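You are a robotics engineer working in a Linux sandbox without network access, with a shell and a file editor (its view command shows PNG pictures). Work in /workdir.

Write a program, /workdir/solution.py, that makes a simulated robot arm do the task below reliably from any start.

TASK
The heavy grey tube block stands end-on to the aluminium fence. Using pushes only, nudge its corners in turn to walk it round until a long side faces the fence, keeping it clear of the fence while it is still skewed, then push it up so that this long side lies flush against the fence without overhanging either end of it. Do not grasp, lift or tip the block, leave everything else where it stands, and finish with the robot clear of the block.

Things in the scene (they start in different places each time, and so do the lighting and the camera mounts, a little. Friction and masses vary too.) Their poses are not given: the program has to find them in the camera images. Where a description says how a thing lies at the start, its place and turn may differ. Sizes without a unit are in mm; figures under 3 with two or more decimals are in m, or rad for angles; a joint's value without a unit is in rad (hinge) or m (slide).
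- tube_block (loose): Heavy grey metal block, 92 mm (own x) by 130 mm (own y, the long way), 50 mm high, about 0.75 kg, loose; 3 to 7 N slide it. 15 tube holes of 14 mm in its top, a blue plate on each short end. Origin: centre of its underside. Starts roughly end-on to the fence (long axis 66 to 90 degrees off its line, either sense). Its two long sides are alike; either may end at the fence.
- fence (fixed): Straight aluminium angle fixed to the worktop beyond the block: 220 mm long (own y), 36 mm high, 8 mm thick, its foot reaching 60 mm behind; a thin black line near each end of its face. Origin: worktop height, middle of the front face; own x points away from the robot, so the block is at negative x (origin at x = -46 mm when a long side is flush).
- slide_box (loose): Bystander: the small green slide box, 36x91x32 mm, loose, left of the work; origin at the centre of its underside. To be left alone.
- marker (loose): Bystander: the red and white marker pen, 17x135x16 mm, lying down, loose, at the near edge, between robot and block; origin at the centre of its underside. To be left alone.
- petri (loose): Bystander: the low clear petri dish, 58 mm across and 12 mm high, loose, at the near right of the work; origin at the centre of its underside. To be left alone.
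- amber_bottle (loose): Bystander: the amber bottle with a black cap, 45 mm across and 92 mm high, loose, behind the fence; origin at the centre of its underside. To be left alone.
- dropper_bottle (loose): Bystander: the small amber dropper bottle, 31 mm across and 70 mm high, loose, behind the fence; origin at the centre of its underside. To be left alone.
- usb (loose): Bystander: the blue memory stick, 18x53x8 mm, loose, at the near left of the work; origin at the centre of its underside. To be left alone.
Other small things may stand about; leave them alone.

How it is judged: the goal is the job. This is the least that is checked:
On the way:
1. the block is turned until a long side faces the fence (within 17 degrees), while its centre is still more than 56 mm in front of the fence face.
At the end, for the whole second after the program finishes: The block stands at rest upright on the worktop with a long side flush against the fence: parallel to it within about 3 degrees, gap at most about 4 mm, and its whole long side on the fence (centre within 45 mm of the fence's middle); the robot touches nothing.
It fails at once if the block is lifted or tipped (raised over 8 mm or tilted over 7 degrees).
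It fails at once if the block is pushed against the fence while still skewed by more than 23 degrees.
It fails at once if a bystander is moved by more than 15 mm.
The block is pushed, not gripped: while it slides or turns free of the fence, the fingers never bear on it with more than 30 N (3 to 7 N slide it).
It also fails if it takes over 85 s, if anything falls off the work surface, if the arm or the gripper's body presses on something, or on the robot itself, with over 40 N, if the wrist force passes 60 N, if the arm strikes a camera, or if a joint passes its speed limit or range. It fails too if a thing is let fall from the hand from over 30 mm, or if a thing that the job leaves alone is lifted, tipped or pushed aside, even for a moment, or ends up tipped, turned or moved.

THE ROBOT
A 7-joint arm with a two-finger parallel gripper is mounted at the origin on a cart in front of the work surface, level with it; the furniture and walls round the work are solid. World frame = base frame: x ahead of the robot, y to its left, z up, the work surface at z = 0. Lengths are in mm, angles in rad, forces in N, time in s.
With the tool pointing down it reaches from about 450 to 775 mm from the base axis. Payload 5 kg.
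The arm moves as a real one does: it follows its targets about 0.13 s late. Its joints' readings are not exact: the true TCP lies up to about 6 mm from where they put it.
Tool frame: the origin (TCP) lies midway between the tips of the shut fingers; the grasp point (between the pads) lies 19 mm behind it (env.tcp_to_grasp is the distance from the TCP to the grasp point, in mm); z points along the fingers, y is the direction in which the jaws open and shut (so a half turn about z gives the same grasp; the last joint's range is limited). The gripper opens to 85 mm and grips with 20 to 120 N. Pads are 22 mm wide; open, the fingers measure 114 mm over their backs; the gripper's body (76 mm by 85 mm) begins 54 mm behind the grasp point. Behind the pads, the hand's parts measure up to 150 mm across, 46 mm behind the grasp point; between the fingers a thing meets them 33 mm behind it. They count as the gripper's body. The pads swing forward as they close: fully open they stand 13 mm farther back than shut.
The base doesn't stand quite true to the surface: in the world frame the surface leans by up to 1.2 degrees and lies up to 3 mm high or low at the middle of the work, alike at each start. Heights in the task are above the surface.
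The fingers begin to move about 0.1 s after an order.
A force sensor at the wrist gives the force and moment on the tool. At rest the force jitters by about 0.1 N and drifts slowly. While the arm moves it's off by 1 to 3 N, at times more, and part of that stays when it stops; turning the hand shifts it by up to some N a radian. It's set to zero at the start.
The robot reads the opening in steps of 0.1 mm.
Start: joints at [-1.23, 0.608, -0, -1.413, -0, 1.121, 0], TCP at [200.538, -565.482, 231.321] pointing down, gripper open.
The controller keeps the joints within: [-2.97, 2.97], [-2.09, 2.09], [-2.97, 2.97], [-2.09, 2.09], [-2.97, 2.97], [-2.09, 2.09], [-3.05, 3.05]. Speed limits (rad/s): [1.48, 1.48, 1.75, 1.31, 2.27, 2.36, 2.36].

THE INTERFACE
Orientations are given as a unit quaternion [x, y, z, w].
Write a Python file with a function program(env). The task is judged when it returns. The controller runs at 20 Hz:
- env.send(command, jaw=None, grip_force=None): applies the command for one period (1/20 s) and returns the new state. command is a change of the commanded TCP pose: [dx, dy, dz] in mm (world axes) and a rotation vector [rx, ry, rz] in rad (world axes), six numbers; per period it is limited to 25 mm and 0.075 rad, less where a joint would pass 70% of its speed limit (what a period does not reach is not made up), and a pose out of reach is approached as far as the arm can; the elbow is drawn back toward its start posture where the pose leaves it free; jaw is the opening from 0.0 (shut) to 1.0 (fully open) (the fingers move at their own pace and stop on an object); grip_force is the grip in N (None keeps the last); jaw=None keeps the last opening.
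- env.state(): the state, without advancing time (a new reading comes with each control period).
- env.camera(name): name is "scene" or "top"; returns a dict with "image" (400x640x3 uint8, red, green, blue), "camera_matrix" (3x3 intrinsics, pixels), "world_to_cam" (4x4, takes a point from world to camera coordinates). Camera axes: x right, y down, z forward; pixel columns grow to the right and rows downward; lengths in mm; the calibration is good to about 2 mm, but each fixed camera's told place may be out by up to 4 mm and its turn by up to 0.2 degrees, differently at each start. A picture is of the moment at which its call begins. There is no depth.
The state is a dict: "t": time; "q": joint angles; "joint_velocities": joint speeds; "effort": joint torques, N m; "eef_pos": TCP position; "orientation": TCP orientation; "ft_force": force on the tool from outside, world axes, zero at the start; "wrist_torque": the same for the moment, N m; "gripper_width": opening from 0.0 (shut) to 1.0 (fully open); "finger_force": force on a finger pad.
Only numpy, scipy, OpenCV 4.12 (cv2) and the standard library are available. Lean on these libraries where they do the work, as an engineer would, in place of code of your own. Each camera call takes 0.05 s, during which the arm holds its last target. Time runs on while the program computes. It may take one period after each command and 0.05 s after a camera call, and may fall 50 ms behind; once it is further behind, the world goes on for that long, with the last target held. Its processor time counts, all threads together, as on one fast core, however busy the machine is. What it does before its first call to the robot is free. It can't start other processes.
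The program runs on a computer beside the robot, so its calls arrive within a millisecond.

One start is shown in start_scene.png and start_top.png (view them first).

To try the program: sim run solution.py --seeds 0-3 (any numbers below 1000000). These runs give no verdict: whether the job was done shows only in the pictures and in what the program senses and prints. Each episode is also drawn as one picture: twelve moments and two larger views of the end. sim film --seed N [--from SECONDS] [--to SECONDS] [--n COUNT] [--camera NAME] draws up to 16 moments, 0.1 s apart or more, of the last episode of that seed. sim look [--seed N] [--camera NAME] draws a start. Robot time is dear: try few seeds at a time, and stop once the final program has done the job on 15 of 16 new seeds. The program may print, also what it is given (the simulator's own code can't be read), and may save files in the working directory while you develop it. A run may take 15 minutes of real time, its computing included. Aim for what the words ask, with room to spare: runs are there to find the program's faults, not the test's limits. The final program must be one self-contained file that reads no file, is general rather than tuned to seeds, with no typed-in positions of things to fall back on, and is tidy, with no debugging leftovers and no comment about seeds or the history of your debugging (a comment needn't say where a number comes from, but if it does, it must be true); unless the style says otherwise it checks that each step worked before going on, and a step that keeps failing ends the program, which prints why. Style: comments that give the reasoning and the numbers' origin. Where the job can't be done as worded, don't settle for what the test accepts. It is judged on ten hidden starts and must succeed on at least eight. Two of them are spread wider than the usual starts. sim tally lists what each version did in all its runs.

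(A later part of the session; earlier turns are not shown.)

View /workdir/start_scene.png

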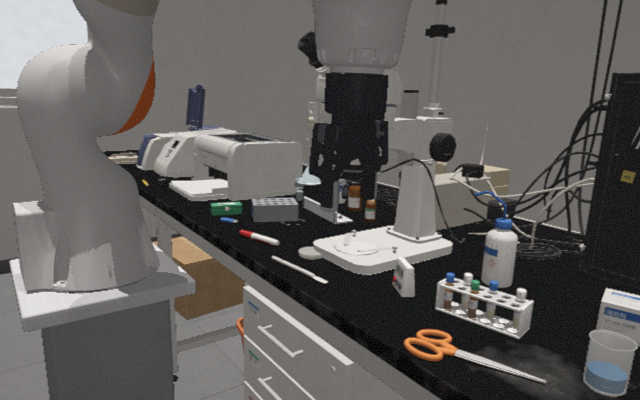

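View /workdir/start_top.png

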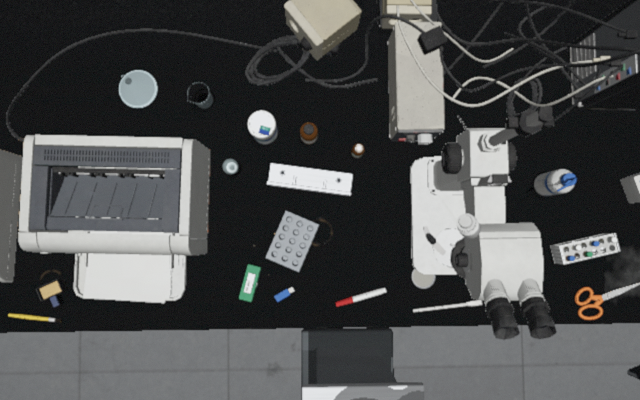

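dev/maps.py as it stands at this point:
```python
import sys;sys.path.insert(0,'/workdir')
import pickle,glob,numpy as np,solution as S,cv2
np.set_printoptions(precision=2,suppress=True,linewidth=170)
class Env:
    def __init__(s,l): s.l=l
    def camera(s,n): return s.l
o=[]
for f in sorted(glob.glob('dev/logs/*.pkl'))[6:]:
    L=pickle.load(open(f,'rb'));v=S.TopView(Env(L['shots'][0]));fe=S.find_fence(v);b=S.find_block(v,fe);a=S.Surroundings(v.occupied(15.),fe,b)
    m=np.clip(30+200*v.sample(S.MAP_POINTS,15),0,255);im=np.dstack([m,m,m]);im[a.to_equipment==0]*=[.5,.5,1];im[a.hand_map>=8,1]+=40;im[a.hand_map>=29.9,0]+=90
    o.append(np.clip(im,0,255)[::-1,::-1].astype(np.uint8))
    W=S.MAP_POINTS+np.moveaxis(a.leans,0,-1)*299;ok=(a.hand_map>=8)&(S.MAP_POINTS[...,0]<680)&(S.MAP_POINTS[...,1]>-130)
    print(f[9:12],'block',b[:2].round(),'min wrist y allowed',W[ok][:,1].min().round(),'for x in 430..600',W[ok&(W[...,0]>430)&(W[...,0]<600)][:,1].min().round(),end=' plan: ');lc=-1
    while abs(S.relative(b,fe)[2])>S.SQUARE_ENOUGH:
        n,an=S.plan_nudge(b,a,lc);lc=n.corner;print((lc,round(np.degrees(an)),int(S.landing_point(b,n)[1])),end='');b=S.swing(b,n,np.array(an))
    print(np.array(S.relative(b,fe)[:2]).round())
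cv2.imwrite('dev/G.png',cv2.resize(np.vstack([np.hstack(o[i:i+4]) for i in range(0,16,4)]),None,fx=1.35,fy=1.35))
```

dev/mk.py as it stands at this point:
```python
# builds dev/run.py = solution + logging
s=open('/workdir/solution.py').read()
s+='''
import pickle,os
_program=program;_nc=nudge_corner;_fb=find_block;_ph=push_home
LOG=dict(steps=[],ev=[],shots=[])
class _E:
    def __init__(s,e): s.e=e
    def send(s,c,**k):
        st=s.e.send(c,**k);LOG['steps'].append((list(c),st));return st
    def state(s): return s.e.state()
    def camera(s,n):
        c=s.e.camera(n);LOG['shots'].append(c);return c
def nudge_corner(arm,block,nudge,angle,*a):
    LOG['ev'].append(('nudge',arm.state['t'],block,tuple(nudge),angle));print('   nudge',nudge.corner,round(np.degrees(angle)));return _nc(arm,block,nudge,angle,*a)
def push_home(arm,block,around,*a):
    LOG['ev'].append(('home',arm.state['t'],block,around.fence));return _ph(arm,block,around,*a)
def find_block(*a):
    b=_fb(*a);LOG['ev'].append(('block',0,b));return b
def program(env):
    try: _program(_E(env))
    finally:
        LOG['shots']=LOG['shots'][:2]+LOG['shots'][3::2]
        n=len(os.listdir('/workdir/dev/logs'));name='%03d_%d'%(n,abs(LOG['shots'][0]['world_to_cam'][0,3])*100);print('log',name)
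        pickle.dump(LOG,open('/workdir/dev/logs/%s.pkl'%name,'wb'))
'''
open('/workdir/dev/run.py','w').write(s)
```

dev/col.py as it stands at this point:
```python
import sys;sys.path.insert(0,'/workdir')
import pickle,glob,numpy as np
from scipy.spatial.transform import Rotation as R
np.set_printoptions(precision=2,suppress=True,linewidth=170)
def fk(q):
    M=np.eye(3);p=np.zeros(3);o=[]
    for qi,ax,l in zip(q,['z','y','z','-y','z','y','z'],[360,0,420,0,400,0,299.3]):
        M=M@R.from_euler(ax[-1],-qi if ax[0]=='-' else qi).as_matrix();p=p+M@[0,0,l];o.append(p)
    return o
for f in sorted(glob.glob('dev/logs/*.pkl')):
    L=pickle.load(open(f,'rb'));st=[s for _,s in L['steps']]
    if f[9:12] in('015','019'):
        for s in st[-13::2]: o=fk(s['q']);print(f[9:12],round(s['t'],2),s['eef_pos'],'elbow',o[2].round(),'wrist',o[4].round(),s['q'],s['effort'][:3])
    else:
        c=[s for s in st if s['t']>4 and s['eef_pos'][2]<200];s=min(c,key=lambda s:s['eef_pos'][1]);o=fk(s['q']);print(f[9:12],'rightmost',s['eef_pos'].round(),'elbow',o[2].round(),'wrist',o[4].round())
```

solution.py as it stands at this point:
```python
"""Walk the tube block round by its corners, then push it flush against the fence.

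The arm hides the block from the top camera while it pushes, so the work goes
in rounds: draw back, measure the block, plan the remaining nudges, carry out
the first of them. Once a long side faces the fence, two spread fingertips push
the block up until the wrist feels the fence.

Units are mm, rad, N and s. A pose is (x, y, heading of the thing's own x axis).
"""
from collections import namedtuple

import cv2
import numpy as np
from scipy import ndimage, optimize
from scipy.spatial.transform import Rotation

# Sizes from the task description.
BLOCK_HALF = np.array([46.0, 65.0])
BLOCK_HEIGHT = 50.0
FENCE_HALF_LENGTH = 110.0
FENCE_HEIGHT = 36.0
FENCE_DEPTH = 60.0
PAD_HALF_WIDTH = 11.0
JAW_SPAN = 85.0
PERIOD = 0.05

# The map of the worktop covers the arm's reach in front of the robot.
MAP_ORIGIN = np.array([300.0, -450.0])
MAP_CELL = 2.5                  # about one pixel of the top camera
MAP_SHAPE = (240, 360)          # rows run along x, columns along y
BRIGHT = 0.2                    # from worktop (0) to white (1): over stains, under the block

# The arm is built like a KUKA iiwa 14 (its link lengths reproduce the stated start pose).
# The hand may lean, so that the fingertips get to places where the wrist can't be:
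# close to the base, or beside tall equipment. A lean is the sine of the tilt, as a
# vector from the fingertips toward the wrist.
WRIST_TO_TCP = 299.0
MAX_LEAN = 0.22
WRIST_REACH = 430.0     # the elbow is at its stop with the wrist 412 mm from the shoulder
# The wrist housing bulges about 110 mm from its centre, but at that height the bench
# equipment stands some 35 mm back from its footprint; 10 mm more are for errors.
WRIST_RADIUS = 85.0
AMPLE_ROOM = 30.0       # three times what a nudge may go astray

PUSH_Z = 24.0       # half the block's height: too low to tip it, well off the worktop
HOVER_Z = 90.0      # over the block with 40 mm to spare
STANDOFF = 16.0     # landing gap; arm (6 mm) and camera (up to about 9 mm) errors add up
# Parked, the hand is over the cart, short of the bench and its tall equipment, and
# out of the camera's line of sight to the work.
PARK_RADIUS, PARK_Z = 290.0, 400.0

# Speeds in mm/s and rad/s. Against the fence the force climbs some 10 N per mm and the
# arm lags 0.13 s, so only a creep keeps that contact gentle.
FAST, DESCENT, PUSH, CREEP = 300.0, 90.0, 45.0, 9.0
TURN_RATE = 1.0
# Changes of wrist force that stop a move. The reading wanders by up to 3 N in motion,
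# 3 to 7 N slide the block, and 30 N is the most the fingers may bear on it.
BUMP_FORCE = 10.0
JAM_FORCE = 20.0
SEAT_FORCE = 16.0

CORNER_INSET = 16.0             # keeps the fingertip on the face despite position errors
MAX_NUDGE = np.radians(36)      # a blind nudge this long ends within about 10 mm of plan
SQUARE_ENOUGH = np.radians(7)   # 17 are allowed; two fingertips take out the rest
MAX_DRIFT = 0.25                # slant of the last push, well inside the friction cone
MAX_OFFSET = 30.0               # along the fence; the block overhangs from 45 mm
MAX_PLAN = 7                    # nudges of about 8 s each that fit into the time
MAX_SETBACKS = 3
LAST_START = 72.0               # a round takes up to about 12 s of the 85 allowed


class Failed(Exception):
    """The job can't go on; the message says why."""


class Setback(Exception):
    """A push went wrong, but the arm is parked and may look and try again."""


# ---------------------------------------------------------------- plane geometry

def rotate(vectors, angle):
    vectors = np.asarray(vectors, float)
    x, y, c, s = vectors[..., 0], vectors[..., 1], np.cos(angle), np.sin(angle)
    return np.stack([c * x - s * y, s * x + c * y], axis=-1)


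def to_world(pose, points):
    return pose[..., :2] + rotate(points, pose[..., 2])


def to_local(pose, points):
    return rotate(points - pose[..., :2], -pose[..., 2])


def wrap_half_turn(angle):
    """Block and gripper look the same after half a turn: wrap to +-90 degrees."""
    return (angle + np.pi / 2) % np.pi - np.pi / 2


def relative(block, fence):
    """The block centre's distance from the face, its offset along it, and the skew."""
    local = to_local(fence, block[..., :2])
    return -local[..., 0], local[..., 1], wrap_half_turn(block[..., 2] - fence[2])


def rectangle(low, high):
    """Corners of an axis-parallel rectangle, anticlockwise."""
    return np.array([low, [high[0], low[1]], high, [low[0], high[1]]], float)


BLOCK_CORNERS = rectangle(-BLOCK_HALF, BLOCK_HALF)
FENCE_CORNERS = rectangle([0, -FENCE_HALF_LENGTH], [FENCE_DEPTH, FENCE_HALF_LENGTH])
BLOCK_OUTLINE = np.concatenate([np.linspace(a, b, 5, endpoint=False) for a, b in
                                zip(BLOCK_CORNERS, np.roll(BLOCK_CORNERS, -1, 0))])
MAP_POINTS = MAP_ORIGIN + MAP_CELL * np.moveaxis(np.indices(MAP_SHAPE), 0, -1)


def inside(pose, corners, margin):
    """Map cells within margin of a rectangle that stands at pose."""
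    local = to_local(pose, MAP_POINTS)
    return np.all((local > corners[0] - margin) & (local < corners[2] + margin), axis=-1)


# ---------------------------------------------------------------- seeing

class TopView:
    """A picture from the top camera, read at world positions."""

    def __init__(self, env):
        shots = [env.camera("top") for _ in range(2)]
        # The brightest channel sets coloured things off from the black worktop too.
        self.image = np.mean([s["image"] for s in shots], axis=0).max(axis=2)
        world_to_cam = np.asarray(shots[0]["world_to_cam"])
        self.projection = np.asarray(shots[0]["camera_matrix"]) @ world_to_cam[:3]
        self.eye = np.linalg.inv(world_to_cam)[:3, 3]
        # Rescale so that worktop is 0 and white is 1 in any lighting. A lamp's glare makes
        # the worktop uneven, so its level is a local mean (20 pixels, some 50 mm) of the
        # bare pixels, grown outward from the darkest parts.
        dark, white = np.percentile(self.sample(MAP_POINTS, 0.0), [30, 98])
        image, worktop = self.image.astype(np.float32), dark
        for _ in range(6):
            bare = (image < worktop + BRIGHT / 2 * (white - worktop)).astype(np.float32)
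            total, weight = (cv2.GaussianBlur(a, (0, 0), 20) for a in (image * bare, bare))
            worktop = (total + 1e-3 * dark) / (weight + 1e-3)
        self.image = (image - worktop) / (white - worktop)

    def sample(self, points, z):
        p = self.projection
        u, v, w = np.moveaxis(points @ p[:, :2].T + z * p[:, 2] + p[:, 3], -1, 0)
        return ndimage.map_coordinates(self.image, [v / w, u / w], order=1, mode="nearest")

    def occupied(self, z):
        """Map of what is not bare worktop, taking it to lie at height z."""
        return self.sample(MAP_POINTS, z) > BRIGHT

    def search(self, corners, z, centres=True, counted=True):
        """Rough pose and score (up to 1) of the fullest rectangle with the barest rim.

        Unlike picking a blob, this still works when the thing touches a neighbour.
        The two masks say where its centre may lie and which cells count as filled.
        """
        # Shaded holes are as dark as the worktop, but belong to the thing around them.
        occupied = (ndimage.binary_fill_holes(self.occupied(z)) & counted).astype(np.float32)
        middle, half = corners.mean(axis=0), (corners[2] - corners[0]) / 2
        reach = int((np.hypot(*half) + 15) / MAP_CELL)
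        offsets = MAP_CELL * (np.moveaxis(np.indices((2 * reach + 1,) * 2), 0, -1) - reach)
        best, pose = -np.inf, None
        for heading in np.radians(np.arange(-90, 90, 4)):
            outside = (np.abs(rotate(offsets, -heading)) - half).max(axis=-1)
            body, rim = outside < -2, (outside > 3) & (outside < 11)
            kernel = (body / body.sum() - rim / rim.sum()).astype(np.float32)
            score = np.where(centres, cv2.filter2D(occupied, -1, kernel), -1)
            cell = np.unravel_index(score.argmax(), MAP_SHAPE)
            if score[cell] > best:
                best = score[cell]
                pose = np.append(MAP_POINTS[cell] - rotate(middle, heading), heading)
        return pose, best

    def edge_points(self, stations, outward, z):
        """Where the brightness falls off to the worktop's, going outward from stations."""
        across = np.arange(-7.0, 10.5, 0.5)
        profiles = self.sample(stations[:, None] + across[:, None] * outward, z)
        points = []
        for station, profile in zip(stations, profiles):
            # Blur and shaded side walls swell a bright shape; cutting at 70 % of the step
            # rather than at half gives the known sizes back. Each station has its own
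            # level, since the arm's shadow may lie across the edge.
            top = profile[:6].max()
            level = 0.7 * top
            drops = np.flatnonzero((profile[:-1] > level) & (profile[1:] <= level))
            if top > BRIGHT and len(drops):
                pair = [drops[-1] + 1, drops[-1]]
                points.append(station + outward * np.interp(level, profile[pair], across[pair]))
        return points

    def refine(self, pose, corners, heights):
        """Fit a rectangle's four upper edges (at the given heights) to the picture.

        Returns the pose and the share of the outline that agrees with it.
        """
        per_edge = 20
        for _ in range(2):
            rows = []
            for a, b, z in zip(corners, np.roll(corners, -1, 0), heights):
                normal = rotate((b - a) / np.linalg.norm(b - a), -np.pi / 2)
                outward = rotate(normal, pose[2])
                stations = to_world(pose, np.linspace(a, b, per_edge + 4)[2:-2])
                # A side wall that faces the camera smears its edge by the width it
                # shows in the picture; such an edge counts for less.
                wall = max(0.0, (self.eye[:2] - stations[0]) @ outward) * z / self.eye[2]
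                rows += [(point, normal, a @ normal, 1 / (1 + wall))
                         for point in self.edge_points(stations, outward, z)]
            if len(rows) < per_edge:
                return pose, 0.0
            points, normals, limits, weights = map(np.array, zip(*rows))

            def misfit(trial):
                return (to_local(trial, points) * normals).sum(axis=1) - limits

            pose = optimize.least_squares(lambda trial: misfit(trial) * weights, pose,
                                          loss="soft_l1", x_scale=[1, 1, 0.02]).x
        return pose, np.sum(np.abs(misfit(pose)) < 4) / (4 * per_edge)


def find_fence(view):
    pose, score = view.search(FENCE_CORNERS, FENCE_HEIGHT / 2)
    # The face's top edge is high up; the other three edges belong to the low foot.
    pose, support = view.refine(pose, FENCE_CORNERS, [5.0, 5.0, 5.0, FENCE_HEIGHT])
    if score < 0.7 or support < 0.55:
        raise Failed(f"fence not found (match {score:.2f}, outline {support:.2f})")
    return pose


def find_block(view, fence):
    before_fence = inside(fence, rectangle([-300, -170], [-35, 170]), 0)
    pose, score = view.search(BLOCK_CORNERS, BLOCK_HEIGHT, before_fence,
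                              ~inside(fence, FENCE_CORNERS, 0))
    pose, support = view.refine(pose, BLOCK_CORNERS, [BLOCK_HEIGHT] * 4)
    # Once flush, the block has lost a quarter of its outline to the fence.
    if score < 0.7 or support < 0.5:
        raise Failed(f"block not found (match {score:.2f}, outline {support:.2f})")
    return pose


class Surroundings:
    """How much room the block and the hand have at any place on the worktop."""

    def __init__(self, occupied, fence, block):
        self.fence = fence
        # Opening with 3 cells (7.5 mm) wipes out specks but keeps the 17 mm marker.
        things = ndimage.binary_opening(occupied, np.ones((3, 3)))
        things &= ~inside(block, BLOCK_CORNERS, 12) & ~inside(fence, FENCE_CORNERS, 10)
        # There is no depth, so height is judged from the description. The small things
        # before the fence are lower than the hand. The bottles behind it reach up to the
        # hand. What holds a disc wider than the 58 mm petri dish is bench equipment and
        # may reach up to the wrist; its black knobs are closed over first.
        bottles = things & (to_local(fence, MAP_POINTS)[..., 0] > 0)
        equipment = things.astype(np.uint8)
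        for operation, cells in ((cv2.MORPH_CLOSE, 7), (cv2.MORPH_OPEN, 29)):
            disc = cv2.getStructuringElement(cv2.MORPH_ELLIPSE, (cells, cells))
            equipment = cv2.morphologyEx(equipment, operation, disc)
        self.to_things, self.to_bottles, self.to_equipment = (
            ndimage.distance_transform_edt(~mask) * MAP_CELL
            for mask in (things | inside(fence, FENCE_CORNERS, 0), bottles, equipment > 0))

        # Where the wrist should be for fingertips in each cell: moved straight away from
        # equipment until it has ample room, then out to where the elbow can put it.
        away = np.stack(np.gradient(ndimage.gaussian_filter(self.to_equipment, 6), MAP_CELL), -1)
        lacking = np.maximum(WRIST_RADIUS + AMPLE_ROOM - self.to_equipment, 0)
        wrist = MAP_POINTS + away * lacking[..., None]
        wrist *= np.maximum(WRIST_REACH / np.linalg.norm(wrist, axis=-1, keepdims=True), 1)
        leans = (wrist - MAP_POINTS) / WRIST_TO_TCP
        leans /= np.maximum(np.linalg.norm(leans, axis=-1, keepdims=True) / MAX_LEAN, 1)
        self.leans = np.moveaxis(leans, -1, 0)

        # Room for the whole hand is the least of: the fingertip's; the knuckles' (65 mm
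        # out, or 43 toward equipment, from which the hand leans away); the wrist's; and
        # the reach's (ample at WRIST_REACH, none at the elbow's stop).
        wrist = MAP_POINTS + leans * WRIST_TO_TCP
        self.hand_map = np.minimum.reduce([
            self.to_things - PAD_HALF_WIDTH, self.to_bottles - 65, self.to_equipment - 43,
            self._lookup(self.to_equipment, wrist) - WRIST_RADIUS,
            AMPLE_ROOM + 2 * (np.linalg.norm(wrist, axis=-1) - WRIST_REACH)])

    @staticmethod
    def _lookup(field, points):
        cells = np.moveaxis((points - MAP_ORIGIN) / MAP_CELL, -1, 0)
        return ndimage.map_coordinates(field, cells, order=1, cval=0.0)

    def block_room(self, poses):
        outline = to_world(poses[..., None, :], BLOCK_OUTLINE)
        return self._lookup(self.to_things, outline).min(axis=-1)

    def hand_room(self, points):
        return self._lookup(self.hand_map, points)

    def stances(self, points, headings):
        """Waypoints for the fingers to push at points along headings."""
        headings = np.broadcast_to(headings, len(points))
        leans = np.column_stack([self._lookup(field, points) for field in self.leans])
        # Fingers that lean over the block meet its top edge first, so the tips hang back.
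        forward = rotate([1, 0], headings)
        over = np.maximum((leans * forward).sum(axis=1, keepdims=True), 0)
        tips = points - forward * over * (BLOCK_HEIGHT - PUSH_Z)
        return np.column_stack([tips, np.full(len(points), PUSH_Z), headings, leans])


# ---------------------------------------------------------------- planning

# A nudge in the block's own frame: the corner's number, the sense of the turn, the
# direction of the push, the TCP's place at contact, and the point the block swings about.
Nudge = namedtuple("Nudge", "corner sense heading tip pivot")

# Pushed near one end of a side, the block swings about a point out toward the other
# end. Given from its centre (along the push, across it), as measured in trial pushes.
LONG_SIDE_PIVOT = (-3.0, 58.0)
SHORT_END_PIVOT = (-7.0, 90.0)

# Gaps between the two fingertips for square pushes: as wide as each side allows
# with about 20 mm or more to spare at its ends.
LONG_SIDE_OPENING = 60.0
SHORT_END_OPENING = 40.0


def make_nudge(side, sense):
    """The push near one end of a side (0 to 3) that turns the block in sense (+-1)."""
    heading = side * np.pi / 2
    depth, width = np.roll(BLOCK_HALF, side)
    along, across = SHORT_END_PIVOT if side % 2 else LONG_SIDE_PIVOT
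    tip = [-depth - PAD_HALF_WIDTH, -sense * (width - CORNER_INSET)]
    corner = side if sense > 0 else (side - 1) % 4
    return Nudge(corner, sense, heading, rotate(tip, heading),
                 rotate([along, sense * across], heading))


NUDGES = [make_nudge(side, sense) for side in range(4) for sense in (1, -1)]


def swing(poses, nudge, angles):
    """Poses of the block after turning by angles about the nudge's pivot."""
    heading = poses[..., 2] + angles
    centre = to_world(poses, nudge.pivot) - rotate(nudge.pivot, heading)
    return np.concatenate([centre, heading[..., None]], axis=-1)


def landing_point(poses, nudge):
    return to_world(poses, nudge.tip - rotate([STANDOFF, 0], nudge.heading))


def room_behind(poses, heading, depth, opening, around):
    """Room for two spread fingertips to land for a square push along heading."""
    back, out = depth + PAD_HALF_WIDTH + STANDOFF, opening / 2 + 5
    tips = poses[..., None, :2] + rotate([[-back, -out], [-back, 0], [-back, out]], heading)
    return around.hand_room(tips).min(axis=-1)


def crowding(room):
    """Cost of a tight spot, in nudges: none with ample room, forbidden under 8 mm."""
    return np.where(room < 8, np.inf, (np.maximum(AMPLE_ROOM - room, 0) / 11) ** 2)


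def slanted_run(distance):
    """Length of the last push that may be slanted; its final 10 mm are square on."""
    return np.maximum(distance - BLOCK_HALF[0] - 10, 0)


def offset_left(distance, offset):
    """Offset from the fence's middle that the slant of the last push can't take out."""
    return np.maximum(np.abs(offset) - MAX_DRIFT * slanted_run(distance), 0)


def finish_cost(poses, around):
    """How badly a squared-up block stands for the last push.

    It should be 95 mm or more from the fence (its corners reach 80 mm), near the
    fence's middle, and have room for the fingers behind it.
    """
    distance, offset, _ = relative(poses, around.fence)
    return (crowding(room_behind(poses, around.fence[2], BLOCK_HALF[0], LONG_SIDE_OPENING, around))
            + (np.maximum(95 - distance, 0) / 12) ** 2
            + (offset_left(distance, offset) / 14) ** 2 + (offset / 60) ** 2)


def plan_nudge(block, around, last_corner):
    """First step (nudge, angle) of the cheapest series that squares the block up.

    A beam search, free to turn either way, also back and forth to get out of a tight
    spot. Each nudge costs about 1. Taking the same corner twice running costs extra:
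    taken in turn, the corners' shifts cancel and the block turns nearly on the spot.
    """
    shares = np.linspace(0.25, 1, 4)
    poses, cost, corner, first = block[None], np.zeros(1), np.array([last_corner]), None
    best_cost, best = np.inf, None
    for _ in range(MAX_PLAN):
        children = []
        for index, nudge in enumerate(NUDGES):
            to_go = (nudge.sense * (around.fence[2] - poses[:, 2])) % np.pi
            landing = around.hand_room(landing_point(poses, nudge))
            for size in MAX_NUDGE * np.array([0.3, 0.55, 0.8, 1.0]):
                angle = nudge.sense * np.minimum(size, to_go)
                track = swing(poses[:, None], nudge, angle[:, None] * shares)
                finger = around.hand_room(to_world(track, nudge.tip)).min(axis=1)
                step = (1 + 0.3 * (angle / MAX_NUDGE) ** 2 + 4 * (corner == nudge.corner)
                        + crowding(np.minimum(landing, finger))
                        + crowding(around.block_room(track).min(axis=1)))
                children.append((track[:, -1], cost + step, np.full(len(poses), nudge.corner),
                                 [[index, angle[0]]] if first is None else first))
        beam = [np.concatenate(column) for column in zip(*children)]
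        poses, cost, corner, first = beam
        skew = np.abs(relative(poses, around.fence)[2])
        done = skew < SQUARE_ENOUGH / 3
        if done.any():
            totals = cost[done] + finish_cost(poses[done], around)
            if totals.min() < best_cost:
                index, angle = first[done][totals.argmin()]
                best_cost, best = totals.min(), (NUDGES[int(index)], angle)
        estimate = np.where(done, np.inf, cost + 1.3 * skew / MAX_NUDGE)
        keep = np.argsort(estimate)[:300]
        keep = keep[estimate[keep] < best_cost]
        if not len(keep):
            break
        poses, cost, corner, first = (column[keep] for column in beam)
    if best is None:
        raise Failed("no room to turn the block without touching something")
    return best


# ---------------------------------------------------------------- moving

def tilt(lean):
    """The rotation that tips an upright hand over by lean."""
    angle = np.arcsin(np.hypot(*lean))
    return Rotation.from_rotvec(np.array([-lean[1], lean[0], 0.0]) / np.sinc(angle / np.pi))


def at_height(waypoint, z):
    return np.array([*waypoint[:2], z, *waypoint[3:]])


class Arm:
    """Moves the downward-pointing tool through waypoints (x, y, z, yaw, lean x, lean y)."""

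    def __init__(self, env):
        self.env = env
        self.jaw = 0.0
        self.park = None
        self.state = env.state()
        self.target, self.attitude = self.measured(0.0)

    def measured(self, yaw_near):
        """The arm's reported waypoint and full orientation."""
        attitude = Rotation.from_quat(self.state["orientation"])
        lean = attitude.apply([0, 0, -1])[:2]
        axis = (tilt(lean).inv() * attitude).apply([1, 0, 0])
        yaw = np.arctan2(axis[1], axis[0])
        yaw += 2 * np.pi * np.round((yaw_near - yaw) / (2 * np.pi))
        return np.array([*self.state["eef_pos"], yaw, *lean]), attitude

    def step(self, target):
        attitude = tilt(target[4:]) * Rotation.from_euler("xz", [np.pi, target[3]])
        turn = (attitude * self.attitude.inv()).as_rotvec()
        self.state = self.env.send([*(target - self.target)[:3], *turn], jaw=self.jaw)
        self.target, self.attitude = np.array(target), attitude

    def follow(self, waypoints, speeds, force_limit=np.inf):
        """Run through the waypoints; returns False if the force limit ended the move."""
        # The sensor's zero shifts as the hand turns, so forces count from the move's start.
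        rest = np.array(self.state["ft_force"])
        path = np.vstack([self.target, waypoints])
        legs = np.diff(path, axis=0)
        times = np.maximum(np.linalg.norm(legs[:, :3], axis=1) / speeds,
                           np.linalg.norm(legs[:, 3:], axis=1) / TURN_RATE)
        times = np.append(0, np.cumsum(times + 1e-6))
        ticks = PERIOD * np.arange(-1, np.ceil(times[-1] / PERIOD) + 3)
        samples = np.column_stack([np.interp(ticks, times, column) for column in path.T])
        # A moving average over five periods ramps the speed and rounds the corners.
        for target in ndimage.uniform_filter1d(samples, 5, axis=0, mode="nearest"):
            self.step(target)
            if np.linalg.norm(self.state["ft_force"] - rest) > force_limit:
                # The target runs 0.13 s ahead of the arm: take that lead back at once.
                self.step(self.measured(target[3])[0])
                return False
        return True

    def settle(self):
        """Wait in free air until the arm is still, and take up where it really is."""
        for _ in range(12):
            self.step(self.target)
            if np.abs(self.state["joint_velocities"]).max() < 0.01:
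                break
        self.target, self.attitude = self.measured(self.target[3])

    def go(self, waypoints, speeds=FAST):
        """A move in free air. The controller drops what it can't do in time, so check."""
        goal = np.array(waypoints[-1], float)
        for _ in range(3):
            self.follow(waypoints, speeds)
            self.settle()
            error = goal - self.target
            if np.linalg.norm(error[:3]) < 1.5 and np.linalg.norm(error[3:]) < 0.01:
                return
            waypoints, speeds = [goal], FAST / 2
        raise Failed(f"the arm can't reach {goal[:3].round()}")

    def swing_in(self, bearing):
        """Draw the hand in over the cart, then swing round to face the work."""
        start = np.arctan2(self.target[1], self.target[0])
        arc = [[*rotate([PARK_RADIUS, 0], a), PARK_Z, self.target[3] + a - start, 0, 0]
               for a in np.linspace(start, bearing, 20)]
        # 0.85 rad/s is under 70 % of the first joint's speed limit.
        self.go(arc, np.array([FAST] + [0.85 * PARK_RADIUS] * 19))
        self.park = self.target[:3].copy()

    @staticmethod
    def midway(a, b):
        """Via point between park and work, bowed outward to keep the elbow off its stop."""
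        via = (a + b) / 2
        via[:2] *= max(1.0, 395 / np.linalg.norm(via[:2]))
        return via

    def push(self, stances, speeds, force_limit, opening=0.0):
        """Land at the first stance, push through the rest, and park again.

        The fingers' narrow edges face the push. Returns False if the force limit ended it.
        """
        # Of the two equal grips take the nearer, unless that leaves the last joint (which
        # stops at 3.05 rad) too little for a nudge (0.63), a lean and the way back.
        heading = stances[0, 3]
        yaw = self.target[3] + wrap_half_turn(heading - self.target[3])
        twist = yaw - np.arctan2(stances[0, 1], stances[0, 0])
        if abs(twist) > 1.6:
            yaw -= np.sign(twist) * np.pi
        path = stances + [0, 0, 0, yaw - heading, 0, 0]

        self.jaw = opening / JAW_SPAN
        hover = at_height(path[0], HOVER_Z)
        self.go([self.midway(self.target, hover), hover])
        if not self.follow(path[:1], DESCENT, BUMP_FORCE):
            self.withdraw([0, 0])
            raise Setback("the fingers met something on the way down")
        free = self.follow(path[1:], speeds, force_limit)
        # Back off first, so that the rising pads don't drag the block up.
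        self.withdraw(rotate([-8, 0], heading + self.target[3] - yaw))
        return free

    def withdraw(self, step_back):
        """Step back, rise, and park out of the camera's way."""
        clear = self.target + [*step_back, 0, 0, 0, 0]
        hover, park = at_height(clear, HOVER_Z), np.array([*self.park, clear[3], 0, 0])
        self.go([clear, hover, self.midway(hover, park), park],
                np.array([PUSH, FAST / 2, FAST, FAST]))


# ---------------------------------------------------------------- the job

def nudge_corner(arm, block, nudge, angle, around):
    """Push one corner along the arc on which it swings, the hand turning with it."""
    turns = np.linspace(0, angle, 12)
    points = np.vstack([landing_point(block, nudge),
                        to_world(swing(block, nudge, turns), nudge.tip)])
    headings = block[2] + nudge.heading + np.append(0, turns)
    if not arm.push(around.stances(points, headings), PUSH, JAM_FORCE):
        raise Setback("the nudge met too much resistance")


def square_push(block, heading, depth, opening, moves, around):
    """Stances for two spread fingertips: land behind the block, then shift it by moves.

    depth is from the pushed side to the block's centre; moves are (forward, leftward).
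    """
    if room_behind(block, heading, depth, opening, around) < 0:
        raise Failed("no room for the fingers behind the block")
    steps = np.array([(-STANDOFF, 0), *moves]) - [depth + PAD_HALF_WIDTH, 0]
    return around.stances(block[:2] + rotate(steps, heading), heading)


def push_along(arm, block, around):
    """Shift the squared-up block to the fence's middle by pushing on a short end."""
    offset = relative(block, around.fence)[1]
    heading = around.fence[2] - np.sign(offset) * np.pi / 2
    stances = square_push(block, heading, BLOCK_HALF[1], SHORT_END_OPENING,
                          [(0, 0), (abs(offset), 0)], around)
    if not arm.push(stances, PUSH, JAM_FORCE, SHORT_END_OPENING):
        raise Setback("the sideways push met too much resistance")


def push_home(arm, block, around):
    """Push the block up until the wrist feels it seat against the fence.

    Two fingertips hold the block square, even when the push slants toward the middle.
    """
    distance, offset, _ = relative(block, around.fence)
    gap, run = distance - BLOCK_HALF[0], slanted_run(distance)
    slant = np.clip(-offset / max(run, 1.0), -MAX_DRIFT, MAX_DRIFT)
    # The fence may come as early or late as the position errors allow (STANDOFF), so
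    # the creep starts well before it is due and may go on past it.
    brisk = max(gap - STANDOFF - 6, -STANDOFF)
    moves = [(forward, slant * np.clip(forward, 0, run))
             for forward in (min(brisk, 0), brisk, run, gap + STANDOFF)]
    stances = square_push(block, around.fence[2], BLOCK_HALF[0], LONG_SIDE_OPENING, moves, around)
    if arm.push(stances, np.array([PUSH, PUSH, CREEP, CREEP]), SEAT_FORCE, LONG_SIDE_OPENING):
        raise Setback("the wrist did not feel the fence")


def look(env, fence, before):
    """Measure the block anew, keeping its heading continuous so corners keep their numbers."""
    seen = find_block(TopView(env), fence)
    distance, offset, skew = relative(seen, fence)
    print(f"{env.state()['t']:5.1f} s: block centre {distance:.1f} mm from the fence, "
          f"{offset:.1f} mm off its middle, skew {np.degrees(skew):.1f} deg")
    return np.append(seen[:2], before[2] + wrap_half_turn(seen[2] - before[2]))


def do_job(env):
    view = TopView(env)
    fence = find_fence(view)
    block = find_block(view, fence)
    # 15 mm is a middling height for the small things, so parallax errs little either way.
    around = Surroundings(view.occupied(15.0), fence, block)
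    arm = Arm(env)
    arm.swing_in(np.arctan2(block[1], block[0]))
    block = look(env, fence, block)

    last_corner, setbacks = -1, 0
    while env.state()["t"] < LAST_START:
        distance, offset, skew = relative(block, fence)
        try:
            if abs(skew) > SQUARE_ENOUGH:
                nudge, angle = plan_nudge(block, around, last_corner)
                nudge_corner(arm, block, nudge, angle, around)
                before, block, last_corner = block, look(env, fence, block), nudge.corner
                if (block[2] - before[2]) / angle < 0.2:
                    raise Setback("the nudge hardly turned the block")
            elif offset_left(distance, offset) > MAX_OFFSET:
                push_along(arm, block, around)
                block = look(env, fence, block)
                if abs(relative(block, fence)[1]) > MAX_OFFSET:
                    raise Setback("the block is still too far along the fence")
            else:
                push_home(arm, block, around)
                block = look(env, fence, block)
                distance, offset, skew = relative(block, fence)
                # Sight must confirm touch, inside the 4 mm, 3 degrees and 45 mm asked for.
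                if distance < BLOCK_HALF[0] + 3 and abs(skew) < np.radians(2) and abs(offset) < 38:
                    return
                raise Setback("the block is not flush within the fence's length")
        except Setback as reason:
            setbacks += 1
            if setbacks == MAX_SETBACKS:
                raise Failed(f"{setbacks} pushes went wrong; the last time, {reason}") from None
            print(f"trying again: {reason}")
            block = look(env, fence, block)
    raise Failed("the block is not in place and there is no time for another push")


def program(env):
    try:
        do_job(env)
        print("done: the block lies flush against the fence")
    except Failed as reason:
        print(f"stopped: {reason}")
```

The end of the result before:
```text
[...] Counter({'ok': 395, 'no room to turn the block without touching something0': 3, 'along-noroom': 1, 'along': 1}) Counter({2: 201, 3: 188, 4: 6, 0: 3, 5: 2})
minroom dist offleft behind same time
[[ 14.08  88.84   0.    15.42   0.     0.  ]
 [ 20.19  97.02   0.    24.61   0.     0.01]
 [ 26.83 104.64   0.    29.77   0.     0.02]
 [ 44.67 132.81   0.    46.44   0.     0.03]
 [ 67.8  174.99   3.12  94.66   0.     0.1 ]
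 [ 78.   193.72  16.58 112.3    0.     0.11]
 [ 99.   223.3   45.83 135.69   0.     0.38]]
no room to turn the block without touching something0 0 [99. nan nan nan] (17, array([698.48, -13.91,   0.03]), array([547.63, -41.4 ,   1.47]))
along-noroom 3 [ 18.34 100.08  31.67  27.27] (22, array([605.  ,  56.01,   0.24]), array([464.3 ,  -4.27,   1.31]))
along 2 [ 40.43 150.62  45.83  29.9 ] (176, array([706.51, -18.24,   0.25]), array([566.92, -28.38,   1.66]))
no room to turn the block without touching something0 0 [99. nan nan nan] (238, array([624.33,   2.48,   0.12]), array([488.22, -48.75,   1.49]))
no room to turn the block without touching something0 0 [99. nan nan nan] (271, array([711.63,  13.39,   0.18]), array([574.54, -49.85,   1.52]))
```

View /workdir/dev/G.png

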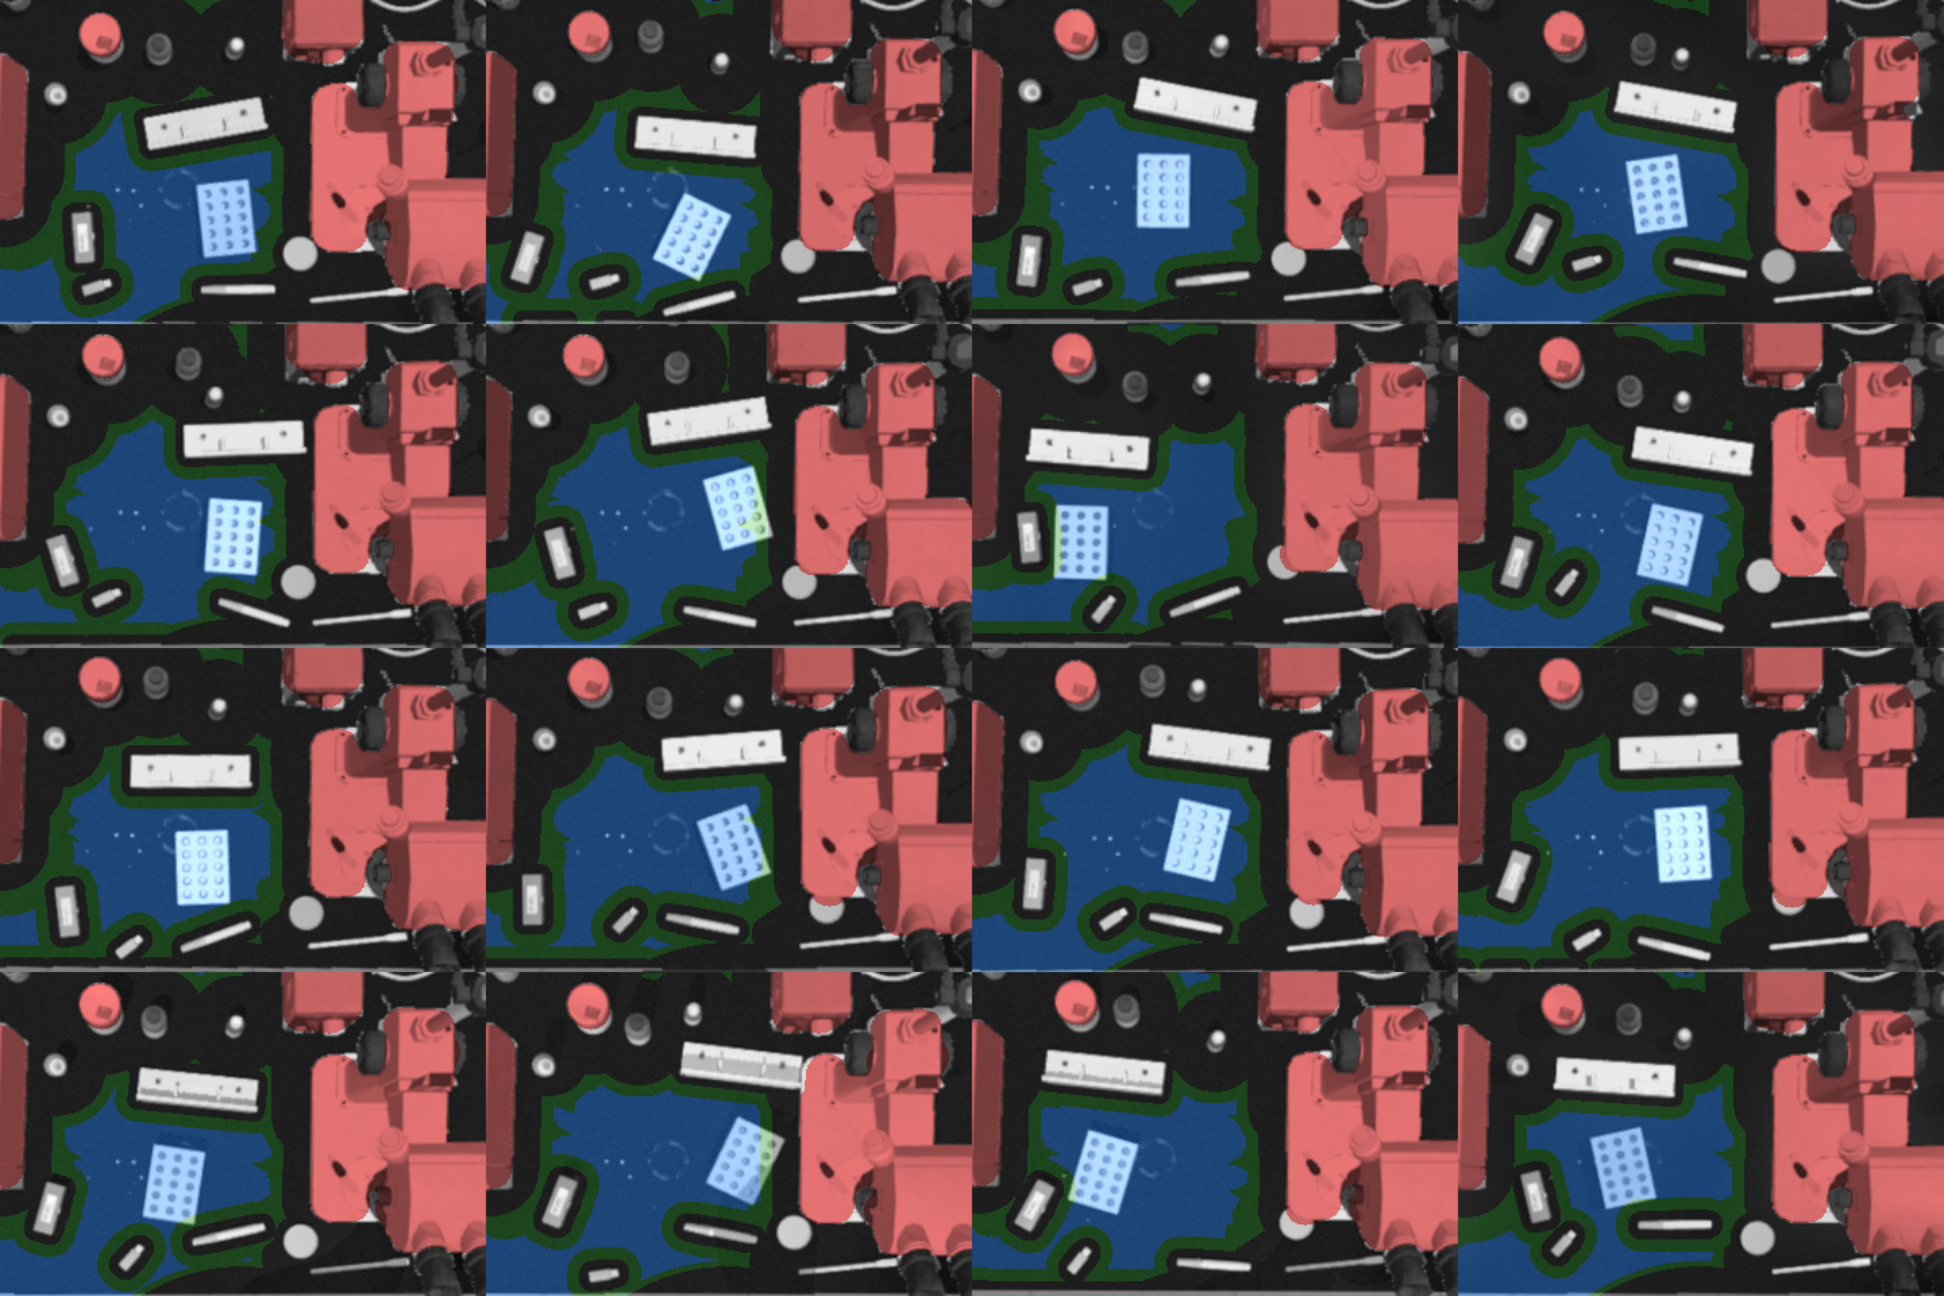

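```bash
cd /workdir; python3 - <<'E'
s=open('solution.py').read()
a='''            equipment = cv2.morphologyEx(equipment, operation, disc)
'''
assert a in s
s=s.replace(a,a+'''        # Eyepieces and the like overhang toward the user: add 50 mm on the robot's side.
        equipment = cv2.dilate(equipment, np.ones((21, 1), np.uint8), anchor=(0, 0))
''')
open('solution.py','w').write(s)
E
export OMP_NUM_THREADS=1; python3 dev/maps.py | cut -c1-150;  python3 dev/mc.py 1.2 400 | head -1; python3 dev/mk.py; sim run dev/run.py --seeds 202,205 | grep -v -e printed; python3 dev/an.py 22; python3 dev/col.py | tail -2
```

```text
006 block [495.  33.] min wrist y allowed -32.0 for x in 430..600 -13.0 plan: (2, 29, -34)(1, 29, -18)(3, 36, 191)[136.   0.]
007 block [461.  69.] min wrist y allowed -37.0 for x in 430..600 -18.0 plan: (2, -36, 136)(0, -33, -68)[124.   5.]
008 block [545.  96.] min wrist y allowed -37.0 for x in 430..600 -18.0 plan: (2, 29, 22)(0, 20, 164)(3, 29, 196)[147.  -1.]
009 block [538.  82.] min wrist y allowed -44.0 for x in 430..600 -25.0 plan: (2, 36, 17)(0, 35, 131)[125.  26.]
010 block [505.  20.] min wrist y allowed -38.0 for x in 430..600 -18.0 plan: (0, -11, -16)(3, -36, -33)(2, -36, 143)[130.  10.]
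011 block [557. -15.] min wrist y allowed -32.0 for x in 430..600 -10.0 plan: (0, -11, -10)(2, -29, -34)(1, -29, -48)(3, -29, 24)[169.   2.]
012 block [496. 244.] min wrist y allowed -29.0 for x in 430..600 -17.0 plan: (0, -11, 276)(3, -36, 301)(1, 11, 259)(0, -20, 280)(2, -36, 82)[121. -14
013 block [491.  58.] min wrist y allowed -38.0 for x in 430..600 -18.0 plan: (3, -36, -2)(1, -20, 99)(2, -29, 174)[139.  -5.]
014 block [493.  75.] min wrist y allowed -32.0 for x in 430..600 -10.0 plan: (0, 36, 146)(2, 29, 14)(1, 23, -37)[153.  -1.]
015 block [530.  -7.] min wrist y allowed -42.0 for x in 430..600 -20.0 plan: (2, 20, -58)(0, 29, 34)(2, 26, 12)[162.   1.]
016 block [543.  34.] min wrist y allowed -44.0 for x in 430..600 -23.0 plan: (1, -29, 94)(3, -29, -12)(1, -26, 1)[159.  -9.]
017 block [535.  35.] min wrist y allowed -37.0 for x in 430..600 -17.0 plan: (2, 29, -34)(3, 29, 136)(0, 29, 18)[153. -11.]
018 block [505. 127.] min wrist y allowed -32.0 for x in 430..600 -13.0 plan: (0, 20, 47)(2, 29, 209)(3, 20, 39)(1, 24, 241)[126.  11.]
019 block [548. -28.] min wrist y allowed -39.0 for x in 430..600 -18.0 plan: (3, -36, -72)(1, -35, -11)[158.  -6.]
020 block [527. 204.] min wrist y allowed -39.0 for x in 430..600 -21.0 plan: (2, -29, 259)(0, -20, 90)(3, -29, 218)[106. -11.]
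021 block [535. 143.] min wrist y allowed -39.0 for x in 430..600 -20.0 plan: (0, 36, 203)(1, 36, 23)[101.  -1.]
Counter({'ok': 399, 'no room to turn the block without touching something0': 1}) Counter({3: 219, 2: 167, 4: 13, 0: 1})
seed 202: ran (38.88 s, 1.73 s of it while the program computed)
  peaks (forces smoothed over 0.04 s; joint_speed as a share of its limit): {'wrist_N': 23.01, 'joint_speed': 0.53}
      4.1 s: block centre 150.1 mm from the fence, -3.3 mm off its middle, skew -74.6 deg
       nudge 2 20
     11.9 s: block centre 158.9 mm from the fence, 8.6 mm off its middle, skew -58.0 deg
       nudge 0 29
     19.1 s: block centre 134.3 mm from the fence, -13.7 mm off its middle, skew -26.7 deg
       nudge 2 27
     27.4 s: block centre 157.4 mm from the fence, -11.9 mm off its middle, skew -2.4 deg
     37.6 s: block centre 47.0 mm from the fence, 1.3 mm off its middle, skew -0.0 deg
    done: the block lies flush against the fence
    log 023_9535
seed 205: ran (32.45 s, 1.65 s of it while the program computed)
  peaks (forces smoothed over 0.04 s; joint_speed as a share of its limit): {'wrist_N': 21.29, 'joint_speed': 0.58}
      4.2 s: block centre 147.3 mm from the fence, -24.6 mm off its middle, skew 71.3 deg
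       nudge 3 -36
     12.4 s: block centre 123.3 mm from the fence, -0.7 mm off its middle, skew 34.9 deg
       nudge 1 -35
     20.7 s: block centre 153.8 mm from the fence, -6.5 mm off its middle, skew -0.3 deg
     31.1 s: block centre 48.9 mm from the fence, -0.9 mm off its middle, skew -0.5 deg
    done: the block lies flush against the fence
    log 022_13465
seed 202 drawn, picture: /workdir/pics/film_30_202.png
seed 205 drawn, picture: /workdir/pics/film_30_205.png
2 run
dev/logs/022_13465.pkl q min [-1.23 -0.28 -0.22 -2.04 -0.52  0.5  -0.8 ] max [ 0.12  1.01  0.38 -1.26  0.1   1.41  0.11]
  side 0 cmd -36 got -36.5 pivot [-7.62 53.54] pos err [ 0.6  -3.81] tip(in,tocorner) [0.83 3.16] Fmax 2.4
  side 0 cmd -35 got -35.1 pivot [-5.82 51.08] pos err [3.52 2.47] tip(in,tocorner) [2.93 2.61] Fmax 4.8
dev/logs/023_9535.pkl q min [-1.23 -0.28 -0.   -2.04 -0.28  0.45 -0.15] max [ 0.04  0.96  0.45 -1.38  0.11  1.41  1.36]
  side 0 cmd 20 got 16.6 pivot [-11.15  49.78] pos err [ 1.15 -5.64] tip(in,tocorner) [8.02 5.5 ] Fmax 2.3
  side 0 cmd 29 got 31.3 pivot [-0.04 61.54] pos err [ 2.92 -3.34] tip(in,tocorner) [-6.07 -4.54] Fmax 3.5
  side 0 cmd 27 got 24.2 pivot [-9.46 54.4 ] pos err [ 3.47 -2.67] tip(in,tocorner) [5.52 5.17] Fmax 3.8
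022 rightmost [470. -76.  82.] elbow [240. -46. 702.] wrist [470. -21. 376.]
023 rightmost [602. -62.  28.] elbow [331. -11. 619.] wrist [602. -21. 325.]
```

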